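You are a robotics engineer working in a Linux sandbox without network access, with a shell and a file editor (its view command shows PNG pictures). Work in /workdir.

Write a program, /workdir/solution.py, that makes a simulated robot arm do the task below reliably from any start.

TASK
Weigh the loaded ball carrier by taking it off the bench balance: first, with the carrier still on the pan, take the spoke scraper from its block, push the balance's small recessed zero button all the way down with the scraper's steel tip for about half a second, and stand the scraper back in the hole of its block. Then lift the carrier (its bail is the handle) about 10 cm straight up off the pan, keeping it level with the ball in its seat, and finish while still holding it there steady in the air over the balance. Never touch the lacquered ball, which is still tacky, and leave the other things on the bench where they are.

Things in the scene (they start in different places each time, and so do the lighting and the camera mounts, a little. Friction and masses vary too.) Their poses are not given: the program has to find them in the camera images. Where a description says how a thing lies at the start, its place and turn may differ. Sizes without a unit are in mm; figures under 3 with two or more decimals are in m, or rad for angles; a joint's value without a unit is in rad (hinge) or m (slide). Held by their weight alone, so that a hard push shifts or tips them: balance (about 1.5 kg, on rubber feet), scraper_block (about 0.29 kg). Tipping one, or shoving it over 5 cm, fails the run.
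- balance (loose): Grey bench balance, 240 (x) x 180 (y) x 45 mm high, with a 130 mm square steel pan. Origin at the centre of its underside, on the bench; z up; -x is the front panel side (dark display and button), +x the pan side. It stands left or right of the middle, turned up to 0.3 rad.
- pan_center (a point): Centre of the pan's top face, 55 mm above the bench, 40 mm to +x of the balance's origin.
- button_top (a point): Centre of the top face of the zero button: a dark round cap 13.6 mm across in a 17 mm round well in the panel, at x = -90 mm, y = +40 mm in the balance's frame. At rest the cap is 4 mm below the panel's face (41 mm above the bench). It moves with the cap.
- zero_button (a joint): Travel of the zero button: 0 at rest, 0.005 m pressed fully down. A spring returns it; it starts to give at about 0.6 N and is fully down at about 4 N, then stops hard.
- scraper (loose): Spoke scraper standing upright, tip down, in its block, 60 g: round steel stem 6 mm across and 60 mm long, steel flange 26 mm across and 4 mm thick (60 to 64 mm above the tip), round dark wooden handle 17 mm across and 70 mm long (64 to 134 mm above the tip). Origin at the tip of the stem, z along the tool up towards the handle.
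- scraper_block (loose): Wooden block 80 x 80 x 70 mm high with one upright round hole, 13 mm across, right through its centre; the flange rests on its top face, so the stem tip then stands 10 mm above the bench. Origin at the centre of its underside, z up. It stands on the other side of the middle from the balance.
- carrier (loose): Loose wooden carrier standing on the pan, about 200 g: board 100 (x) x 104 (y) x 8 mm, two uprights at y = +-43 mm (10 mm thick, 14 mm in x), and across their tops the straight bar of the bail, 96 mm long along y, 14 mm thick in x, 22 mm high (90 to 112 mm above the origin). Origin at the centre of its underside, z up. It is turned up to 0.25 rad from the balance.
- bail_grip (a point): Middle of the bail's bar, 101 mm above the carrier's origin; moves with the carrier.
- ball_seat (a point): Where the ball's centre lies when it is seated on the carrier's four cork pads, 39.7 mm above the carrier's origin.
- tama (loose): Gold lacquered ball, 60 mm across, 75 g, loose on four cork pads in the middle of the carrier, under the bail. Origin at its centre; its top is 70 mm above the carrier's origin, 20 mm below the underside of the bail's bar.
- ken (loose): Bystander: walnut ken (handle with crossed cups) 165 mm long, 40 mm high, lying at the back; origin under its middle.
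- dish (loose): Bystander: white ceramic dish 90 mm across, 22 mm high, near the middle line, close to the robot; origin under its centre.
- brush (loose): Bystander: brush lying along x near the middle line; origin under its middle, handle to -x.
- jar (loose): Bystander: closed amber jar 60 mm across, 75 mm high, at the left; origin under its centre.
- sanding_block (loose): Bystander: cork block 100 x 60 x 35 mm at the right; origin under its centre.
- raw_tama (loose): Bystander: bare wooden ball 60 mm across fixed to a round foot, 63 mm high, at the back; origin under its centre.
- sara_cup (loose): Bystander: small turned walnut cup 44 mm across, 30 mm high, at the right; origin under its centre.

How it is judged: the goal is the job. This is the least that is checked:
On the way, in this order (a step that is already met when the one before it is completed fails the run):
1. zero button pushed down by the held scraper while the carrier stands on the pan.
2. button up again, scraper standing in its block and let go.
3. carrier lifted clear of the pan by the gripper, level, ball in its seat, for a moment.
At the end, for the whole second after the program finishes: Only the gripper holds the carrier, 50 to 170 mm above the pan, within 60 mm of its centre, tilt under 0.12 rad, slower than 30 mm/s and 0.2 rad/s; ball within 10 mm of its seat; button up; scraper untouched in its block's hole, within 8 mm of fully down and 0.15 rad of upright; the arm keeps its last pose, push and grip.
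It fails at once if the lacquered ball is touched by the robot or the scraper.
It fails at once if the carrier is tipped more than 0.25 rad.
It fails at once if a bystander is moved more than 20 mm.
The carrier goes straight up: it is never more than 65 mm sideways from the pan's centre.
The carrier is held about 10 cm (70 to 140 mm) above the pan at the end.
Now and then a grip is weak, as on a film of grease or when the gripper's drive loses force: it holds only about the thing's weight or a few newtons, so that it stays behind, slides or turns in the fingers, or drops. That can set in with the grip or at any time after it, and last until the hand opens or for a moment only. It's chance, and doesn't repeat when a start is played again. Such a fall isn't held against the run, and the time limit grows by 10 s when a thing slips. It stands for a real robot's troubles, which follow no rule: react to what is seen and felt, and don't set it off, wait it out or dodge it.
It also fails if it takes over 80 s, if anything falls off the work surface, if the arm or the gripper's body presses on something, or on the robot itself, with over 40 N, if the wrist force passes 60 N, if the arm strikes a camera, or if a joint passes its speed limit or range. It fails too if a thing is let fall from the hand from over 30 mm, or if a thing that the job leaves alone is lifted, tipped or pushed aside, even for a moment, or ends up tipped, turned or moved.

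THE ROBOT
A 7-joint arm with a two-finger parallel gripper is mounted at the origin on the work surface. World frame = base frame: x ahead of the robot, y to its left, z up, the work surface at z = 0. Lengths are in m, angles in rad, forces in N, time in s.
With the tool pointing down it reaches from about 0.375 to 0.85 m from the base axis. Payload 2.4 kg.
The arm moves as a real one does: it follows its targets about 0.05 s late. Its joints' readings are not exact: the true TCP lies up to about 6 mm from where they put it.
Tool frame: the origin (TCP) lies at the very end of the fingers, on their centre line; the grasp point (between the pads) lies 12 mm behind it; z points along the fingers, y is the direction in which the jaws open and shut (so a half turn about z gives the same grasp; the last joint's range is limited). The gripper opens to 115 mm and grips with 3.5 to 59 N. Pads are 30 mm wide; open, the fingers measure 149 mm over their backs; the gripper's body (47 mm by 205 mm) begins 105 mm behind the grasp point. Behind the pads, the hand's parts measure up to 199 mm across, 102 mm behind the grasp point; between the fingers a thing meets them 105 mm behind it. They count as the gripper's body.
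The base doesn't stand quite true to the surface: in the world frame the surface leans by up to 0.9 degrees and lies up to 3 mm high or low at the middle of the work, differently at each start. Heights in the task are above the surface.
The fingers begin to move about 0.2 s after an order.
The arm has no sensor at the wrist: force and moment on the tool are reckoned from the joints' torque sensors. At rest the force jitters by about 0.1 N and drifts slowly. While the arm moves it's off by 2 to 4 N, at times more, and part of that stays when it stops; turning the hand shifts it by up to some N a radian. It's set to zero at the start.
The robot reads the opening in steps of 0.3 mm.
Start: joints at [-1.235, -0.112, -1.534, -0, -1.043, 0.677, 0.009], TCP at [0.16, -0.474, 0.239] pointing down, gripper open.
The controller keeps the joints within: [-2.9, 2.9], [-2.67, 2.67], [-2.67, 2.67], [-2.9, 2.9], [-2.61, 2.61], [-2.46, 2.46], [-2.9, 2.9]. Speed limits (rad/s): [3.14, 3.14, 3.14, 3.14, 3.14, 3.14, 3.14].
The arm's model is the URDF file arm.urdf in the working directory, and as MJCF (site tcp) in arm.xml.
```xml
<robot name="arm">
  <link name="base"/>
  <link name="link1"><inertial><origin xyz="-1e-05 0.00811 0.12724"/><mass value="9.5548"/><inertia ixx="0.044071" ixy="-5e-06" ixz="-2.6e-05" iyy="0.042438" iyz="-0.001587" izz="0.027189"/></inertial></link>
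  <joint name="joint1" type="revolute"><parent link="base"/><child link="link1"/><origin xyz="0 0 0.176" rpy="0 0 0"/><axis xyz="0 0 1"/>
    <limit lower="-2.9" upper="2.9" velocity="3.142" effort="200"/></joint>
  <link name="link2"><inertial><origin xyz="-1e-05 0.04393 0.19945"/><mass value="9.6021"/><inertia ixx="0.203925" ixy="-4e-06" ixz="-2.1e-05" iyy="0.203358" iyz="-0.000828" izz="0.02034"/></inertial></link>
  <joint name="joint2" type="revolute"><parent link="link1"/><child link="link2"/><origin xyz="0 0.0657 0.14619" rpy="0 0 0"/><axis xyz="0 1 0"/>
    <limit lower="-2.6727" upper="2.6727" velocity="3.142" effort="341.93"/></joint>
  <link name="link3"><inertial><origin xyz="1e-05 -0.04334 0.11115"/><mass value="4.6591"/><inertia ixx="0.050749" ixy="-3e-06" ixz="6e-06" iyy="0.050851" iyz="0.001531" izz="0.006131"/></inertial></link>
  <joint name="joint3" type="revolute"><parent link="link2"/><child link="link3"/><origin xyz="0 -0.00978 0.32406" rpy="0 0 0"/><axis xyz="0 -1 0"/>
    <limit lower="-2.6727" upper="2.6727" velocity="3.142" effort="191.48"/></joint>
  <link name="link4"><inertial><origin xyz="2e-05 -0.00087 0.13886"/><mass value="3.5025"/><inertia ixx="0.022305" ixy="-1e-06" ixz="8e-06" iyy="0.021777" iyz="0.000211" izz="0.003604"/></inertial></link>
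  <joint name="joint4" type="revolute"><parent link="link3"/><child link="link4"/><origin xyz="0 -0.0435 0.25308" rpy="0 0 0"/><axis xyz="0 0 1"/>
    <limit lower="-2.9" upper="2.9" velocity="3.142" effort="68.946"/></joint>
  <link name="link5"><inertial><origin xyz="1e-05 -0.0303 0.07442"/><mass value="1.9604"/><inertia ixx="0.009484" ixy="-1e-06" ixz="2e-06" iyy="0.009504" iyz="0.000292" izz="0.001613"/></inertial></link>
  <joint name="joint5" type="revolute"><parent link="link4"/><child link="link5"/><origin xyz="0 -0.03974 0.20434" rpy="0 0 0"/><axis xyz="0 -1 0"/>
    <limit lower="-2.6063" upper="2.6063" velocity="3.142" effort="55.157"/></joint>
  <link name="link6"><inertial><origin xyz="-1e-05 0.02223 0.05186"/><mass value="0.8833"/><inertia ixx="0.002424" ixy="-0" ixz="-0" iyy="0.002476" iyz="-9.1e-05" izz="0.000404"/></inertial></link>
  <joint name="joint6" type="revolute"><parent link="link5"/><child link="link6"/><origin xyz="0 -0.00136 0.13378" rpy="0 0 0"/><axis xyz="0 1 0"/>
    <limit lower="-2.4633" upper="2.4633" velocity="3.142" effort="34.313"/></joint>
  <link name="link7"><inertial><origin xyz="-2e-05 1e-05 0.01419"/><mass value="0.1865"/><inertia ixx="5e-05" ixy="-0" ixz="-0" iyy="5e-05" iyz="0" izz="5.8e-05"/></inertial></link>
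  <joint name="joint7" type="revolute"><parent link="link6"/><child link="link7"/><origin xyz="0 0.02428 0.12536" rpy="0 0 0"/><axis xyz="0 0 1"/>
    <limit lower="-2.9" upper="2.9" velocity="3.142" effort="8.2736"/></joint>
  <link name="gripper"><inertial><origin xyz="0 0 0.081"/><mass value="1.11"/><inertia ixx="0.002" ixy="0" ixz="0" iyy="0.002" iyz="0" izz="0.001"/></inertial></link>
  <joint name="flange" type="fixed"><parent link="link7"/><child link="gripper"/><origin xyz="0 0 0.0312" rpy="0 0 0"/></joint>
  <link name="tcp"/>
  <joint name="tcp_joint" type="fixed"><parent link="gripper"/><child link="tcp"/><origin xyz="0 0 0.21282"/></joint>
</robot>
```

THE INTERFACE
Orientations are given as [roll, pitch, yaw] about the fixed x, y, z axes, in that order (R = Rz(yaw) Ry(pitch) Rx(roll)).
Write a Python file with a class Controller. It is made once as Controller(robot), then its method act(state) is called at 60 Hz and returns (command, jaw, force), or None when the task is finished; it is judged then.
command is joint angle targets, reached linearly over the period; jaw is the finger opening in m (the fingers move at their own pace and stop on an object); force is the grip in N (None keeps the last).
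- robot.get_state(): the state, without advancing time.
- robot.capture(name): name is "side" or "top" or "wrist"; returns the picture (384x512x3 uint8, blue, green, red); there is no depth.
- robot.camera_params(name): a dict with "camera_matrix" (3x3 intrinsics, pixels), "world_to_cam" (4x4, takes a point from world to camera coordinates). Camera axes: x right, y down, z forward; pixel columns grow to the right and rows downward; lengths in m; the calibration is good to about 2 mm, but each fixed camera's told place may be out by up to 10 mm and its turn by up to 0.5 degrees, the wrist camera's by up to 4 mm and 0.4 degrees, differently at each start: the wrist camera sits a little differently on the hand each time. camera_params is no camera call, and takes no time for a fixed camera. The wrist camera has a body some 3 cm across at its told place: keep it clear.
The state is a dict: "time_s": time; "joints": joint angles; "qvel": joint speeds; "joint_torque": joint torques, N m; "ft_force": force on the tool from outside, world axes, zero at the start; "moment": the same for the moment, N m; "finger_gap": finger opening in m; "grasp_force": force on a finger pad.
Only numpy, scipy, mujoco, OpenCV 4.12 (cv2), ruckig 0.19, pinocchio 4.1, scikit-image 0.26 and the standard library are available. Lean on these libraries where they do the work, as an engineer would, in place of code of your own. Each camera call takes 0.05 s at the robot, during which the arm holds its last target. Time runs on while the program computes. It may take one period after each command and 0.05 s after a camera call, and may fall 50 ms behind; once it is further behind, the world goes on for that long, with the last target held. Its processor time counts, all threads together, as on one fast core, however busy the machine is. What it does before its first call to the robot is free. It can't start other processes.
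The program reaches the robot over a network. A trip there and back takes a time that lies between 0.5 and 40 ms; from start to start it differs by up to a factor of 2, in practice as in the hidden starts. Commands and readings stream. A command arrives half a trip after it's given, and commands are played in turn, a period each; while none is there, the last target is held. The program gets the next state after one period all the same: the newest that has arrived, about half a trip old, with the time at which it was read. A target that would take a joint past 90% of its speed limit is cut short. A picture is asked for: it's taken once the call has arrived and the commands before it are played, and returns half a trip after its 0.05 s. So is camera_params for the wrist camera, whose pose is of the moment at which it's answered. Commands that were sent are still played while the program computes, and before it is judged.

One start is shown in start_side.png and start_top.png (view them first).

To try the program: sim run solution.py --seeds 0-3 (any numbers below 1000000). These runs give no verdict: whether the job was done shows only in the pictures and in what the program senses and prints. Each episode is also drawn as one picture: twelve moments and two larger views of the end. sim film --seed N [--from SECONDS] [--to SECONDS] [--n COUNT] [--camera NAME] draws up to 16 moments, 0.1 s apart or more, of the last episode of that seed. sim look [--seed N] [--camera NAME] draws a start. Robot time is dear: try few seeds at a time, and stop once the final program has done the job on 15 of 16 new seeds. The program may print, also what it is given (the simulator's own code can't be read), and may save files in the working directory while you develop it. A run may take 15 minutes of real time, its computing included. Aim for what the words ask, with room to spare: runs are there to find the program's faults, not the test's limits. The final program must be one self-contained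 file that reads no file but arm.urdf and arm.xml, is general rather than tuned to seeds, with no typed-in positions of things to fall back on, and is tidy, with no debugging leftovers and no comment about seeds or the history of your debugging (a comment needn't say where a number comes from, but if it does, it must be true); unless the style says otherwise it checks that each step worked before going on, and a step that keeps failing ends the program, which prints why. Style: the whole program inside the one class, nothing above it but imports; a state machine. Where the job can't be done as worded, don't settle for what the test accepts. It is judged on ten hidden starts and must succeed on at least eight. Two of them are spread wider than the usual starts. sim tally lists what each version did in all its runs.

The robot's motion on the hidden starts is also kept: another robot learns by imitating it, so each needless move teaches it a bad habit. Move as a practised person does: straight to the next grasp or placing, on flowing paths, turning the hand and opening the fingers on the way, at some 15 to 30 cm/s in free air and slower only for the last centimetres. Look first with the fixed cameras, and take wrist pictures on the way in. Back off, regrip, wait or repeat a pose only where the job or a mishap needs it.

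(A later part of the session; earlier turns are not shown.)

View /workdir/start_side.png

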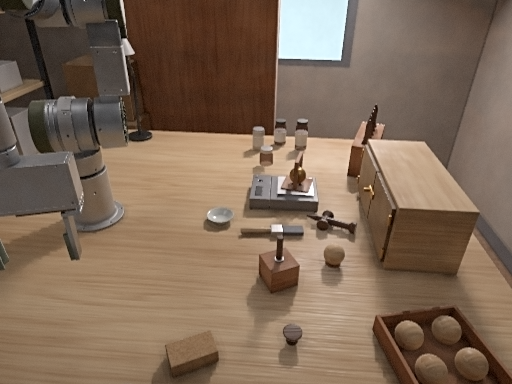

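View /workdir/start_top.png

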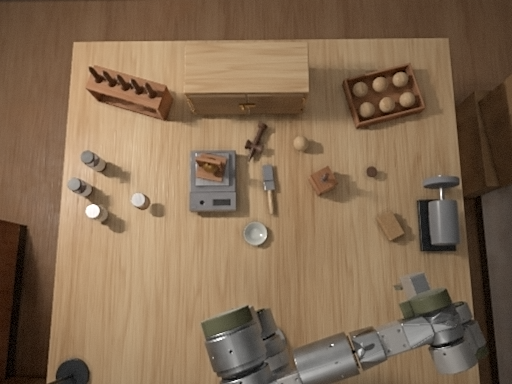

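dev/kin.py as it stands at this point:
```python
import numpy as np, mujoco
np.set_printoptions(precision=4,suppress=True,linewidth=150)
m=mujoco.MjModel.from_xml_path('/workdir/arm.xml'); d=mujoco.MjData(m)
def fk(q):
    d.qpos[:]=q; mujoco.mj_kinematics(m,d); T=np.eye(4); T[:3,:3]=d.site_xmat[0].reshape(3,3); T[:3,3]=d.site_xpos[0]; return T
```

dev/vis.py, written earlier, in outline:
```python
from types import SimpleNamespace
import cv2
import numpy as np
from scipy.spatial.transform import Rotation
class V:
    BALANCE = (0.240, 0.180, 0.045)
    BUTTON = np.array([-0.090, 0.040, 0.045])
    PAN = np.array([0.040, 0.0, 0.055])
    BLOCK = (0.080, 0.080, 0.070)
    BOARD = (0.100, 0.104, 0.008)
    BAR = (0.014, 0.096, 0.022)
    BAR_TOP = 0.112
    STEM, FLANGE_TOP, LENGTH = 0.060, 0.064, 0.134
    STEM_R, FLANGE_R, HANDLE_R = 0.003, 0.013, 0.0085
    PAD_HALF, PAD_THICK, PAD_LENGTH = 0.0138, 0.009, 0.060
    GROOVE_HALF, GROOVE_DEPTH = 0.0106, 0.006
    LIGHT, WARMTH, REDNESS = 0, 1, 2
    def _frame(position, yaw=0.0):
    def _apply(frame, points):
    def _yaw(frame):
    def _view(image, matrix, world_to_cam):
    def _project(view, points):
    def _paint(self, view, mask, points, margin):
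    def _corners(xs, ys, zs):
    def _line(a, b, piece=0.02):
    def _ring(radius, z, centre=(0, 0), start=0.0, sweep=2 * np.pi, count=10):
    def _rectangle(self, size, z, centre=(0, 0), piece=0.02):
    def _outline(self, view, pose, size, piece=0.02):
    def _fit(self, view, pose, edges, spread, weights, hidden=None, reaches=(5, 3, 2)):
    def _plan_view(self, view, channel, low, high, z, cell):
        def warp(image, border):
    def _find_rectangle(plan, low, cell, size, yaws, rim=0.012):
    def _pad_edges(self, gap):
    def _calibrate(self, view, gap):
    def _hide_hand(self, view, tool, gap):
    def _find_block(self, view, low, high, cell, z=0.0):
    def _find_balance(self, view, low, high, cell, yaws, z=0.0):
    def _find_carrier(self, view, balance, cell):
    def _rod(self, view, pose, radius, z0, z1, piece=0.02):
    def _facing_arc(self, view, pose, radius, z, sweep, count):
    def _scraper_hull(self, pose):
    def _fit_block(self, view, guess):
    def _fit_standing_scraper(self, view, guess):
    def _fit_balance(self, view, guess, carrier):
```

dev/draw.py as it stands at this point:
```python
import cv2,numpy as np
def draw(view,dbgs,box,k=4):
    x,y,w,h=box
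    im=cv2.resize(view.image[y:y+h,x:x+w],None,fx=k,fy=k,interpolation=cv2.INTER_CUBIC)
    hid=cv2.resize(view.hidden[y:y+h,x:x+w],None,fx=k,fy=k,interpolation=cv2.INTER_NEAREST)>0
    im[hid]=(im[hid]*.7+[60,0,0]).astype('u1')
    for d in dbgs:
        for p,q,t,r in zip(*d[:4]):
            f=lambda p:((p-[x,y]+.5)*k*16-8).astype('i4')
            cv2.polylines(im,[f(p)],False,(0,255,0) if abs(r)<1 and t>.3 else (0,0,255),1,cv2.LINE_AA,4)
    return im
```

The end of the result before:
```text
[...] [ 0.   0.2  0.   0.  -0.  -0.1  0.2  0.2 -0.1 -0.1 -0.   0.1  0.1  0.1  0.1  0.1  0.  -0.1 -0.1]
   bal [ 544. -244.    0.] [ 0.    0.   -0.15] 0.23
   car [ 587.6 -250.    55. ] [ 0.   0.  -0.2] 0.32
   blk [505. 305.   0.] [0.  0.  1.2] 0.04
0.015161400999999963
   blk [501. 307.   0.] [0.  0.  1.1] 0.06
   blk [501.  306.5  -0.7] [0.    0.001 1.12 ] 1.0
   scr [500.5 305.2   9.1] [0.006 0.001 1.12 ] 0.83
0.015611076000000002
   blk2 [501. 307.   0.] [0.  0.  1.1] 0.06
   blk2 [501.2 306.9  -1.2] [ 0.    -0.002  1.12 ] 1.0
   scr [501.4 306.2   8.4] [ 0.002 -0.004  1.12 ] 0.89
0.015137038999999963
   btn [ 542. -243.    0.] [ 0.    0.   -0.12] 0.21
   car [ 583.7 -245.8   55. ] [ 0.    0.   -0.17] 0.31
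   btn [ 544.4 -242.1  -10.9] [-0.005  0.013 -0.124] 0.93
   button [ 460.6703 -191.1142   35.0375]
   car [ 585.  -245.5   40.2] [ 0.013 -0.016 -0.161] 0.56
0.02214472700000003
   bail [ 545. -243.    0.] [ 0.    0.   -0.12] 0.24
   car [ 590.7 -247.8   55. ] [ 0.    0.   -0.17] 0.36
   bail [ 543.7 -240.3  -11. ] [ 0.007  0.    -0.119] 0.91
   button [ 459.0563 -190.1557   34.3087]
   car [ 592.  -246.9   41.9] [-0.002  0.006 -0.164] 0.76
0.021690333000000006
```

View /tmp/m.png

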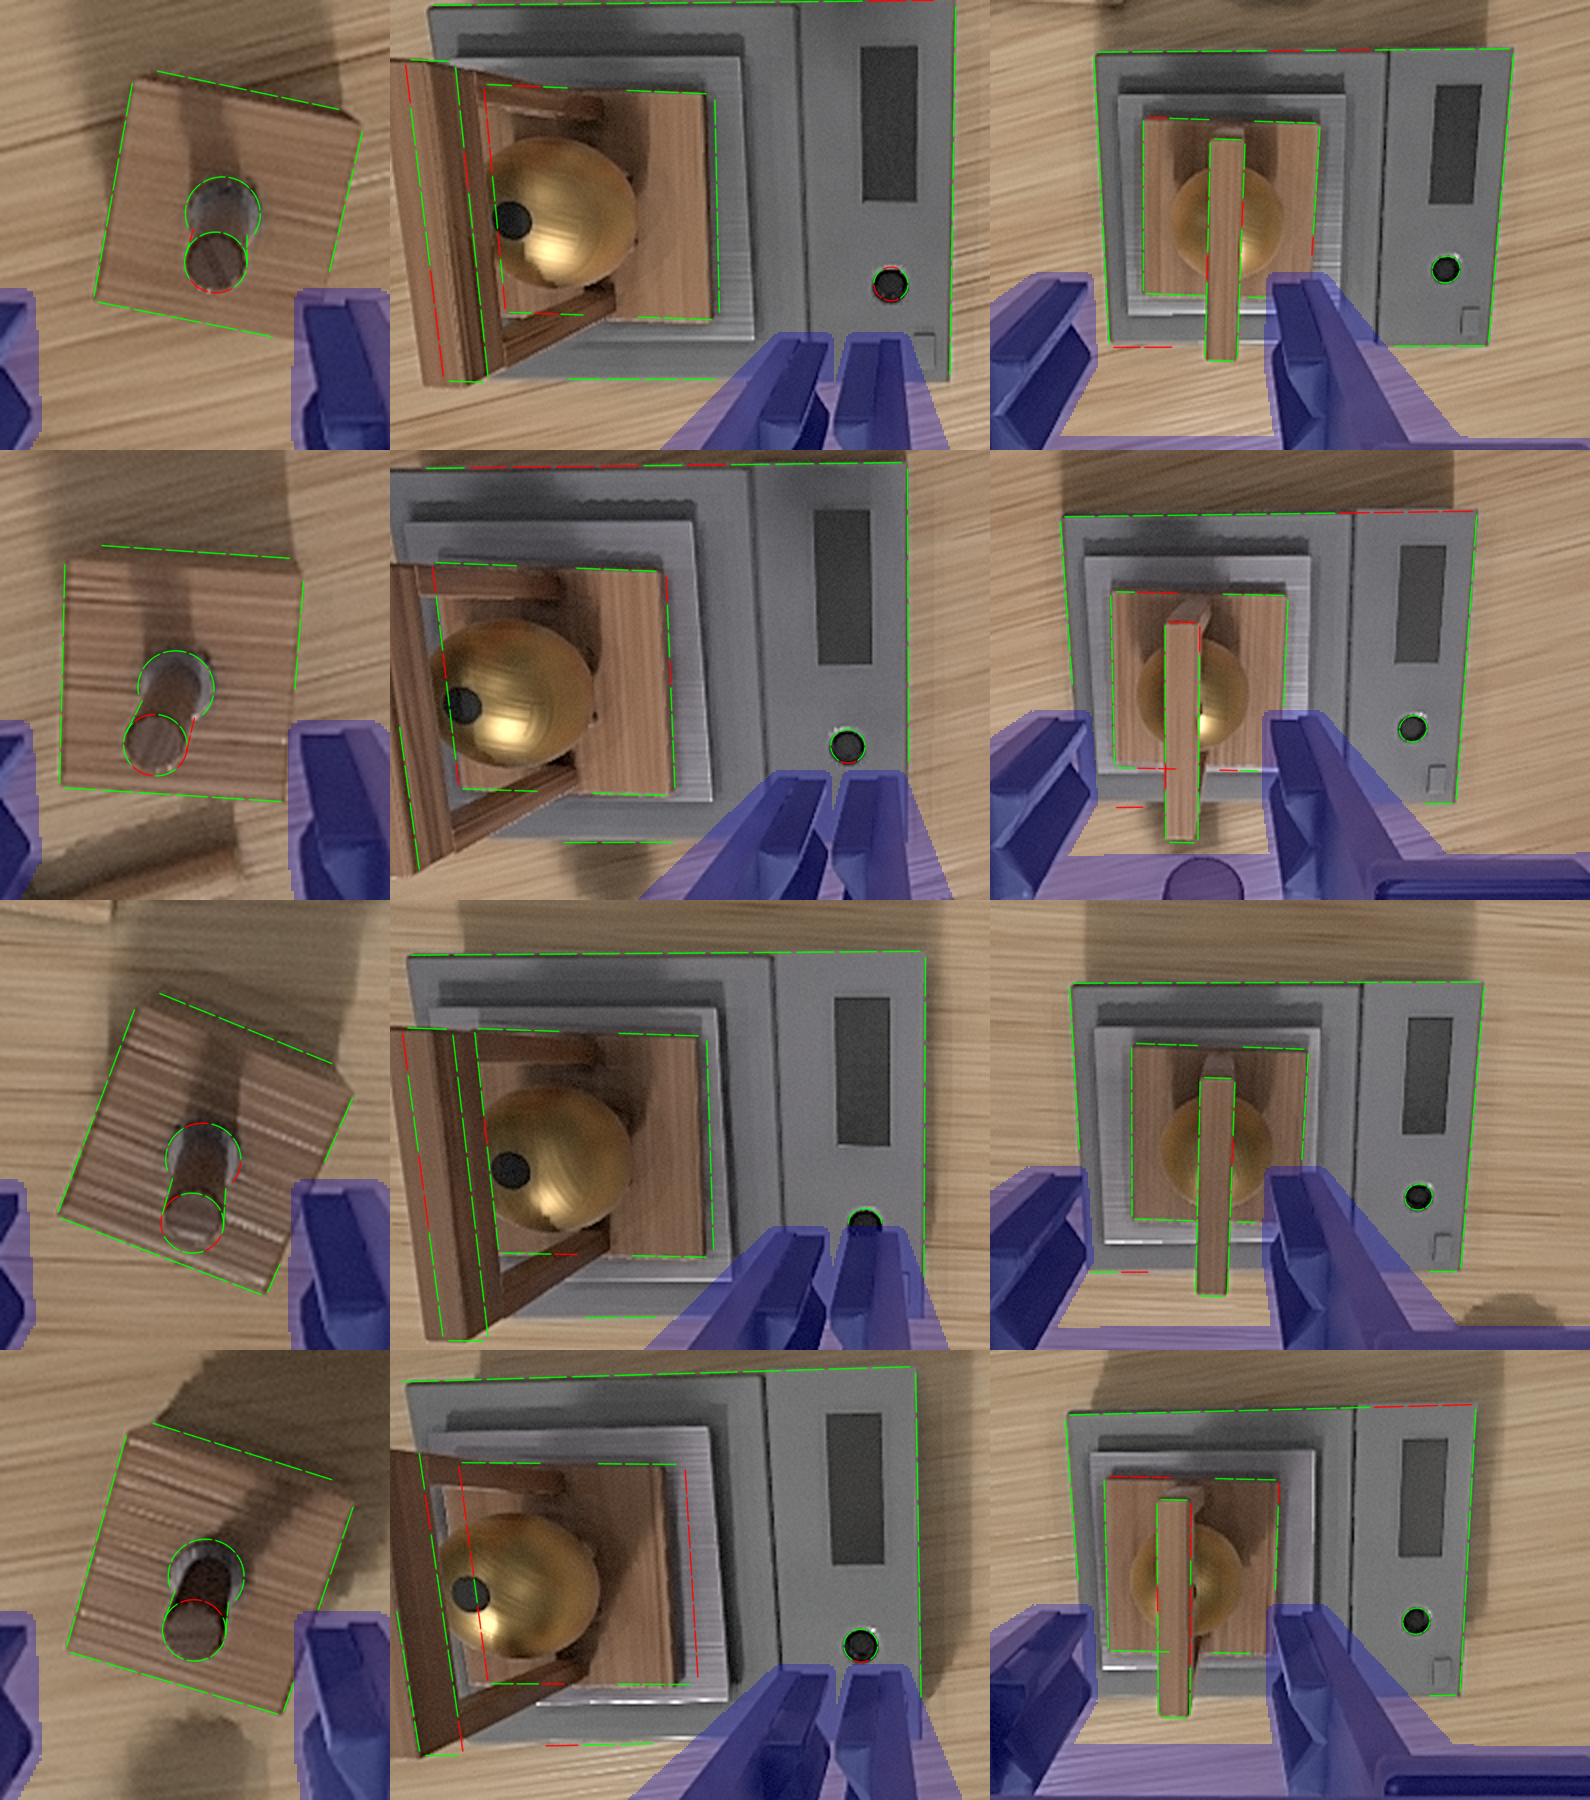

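```bash
cd /workdir; cat > /tmp/a.py <<'E'
import cv2,numpy as np,pickle
G=lambda i:{p['name']:p['im'] for p in pickle.load(open(f'/workdir/data/p1_{i}.pkl','rb'))['pics']}
z=lambda im,x,y,w,h,k:cv2.resize(np.clip(im[y:y+h,x:x+w]*1.5,0,255).astype('u1'),None,fx=k,fy=k,interpolation=cv2.INTER_CUBIC)
a=np.hstack([z(G(1)['btn'],0,30,300,220,3),z(G(2)['btn'],0,50,300,220,3)])
b=np.hstack([z(G(2)['side'],190,185,150,110,6),z(G(3)['side'],180,185,150,110,6)])
cv2.imwrite('/tmp/m.png',np.vstack([a,b]))
E
python /tmp/a.py
```

View /tmp/m.png

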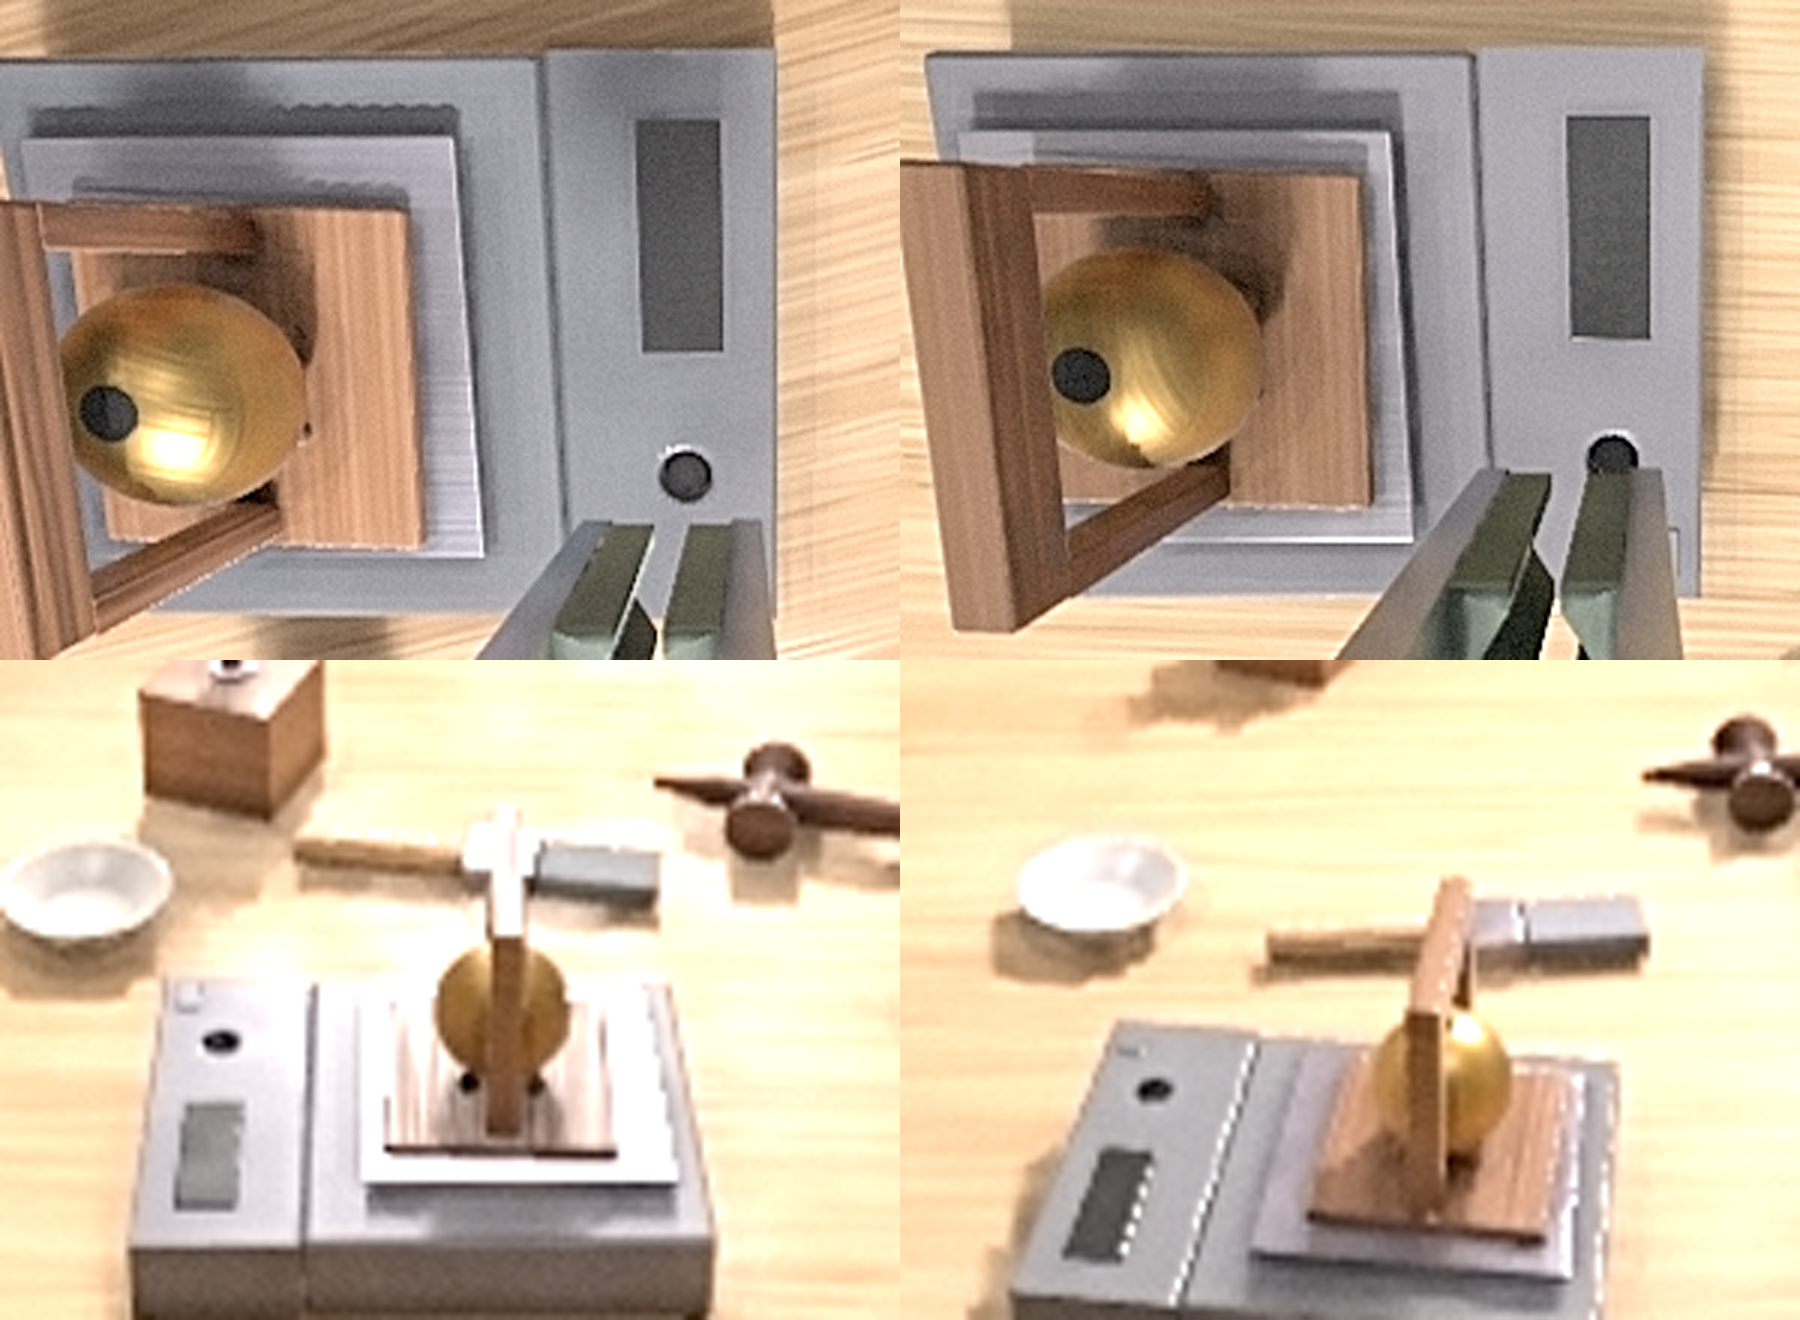

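```bash
cd /workdir; cat > /tmp/a.py <<'E'
import sys,time; sys.path.insert(0,'/workdir/dev')
from kin import *; from vis import *; from draw import *; import pickle
v=V(); o=[]
def sh(n,T,s): print('  ',n,(T[:3,3]*1000).round(1),(Rotation.from_matrix(T[:3,:3]).as_euler('xyz')).round(3),round(s,2))
def meas(view,b,a,c,ax,w=(1,.5,0)):
    sp=[1e-6]*6; 
    e=v._line(a,c,.01); P=v._apply(b,e); res=[]
    offs=np.arange(-.005,.005,.0001)
    for o_ in offs:
        d=np.zeros(3); d[ax]=o_; uv=v._project(view,v._apply(b,e+d)).astype('f4')
        res.append(cv2.remap(view.maps,uv,None,cv2.INTER_CUBIC).mean((0,1)))
    res=np.array(res); g=np.linalg.norm((res[10:]-res[:-10])*w,axis=1); return round((a[ax]+offs[5+g.argmax()])*1000,1)
for i in range(4):
    D=pickle.load(open(f'/workdir/data/p1_{i}.pkl','rb')); P={p['name']:p for p in D['pics']}
    X=P['start']['p']['world_to_cam']@fk(P['start']['c']['joints']);K=P['start']['p']['camera_matrix']
    p=P['start']; view=v._view(p['im'],K,X); T,s=v._calibrate(view,p['c']['finger_gap']); X=X@T
    bal=v._frame([*D['bal'][:2],0],D['bal'][2])
    def wv(n):
        p=P[n]; a,b=p['a'],p['b']; f=1-.05/(b['time_s']-a['time_s']); T=fk(a['joints']*(1-f)+b['joints']*f)
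        view=v._view(p['im'],K,X@np.linalg.inv(T)); v._hide_hand(view,T,b['finger_gap']); return view
    row=[]
    for n in ('btn','bail'):
        view=wv(n); b,s=v._find_balance(view,bal[:2,3]-.2,bal[:2,3]+.2,.003,v._yaw(bal)+np.arange(-.06,.07,.03))
        c,s=v._find_carrier(view,b,.002)
        hidden = view.hidden.copy()
        v._paint(view, hidden, v._apply(c, v._corners((-0.012, 0.012), (-0.052, 0.052), (0, v.BAR_TOP))), 4)
        e=np.concatenate([v._line((-.12,-.09,.045),(-.12,.09,.045)),v._line((-.12,-.09,.045),(-.06,-.09,.045),.01),v._line((-.12,.09,.045),(-.06,.09,.045),.01),v._rectangle((.13,.13),.055,(.04,0)),v._ring(.0085,.045,v.BUTTON[:2],count=6)])
        b,s=v._fit(view,b,e,(0.01, 0.01, 0.01, 0.008, 0.008, 0.1),(1,.5,0),hidden); sh(n,b,s); print('   button',v._apply(b,v.BUTTON)*1000)
        row.append(draw(view,[v.dbg],(0,30,300,225) if n=='btn' else (130,70,300,225),2))
        z=.045
        print('   disp',meas(view,b,(-.102,-.06,z),(-.102,0,z),0),meas(view,b,(-.078,-.06,z),(-.078,0,z),0),meas(view,b,(-.1,-.068,z),(-.08,-.068,z),1),meas(view,b,(-.1,.002,z),(-.08,.002,z),1),
          'rear',meas(view,b,(-.04,-.089,z),(.06,-.089,z),1),meas(view,b,(.01,.089,z),(.02,.089,z),1),meas(view,b,(.119,-.08,z),(.119,-.06,z),0),'seam',meas(view,b,(-.053,-.08,z),(-.053,0,z),0))
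    o.append(np.hstack(row))
cv2.imwrite('/tmp/m.png',np.vstack(o))
E
OMP_NUM_THREADS=1 python /tmp/a.py
```

View /tmp/m.png

```text
   btn [451.1 127.6  -2.4] [-0.002  0.007 -0.243] 1.0
   button [373.7047 188.0877  43.1053]
   disp -103.1 -77.2 -70.3 -1.0 rear -88.6 86.8 116.7 seam -50.7
   bail [449.8 128.7  -2.3] [ 0.005  0.01  -0.244] 0.98
   button [372.5482 188.9851  43.7601]
   disp -103.4 -77.0 -69.7 -0.3 rear -87.2 88.5 119.3 seam -50.3
   btn [572.3 332.3  -0.5] [-0.003  0.006 -0.246] 1.0
   button [495.0394 393.0301  44.9487]
   disp -103.0 -77.0 -70.2 -0.6 rear -87.3 88.1 116.1 seam -48.6
   bail [570.8 332.9  -1.9] [-0.003  0.011 -0.248] 0.93
   button [493.8775 393.8378  43.9199]
   disp -103.4 -76.9 -70.1 -0.9 rear -87.6 86.4 119.6 seam -50.4
   btn [ 564.8 -212.5   -8.8] [ 0.    -0.002  0.052] 1.0
   button [ 472.7866 -177.2574   36.0175]
   disp -103.5 -77.6 -69.8 -0.4 rear -87.2 87.8 118.3 seam -50.9
   bail [ 563.5 -212.2   -7.7] [0.003 0.003 0.054] 1.0
   button [ 471.6573 -177.2613   37.7257]
   disp -103.5 -77.1 -70.2 0.0 rear -87.8 87.2 119.6 seam -50.5
   btn [ 545.  -242.3   -8.6] [ 0.001 -0.    -0.126] 1.0
   button [ 460.7472 -191.3353   36.4472]
   disp -103.5 -77.5 -70.4 -0.4 rear -87.1 85.9 115.5 seam -50.8
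   bail [ 544.1 -242.    -8.7] [ 0.013  0.001 -0.125] 1.0
   button [ 459.8154 -191.6158   36.8639]
   disp -104.2 -77.5 -70.0 0.1 rear -87.5 88.3 118.9 seam -50.3
```

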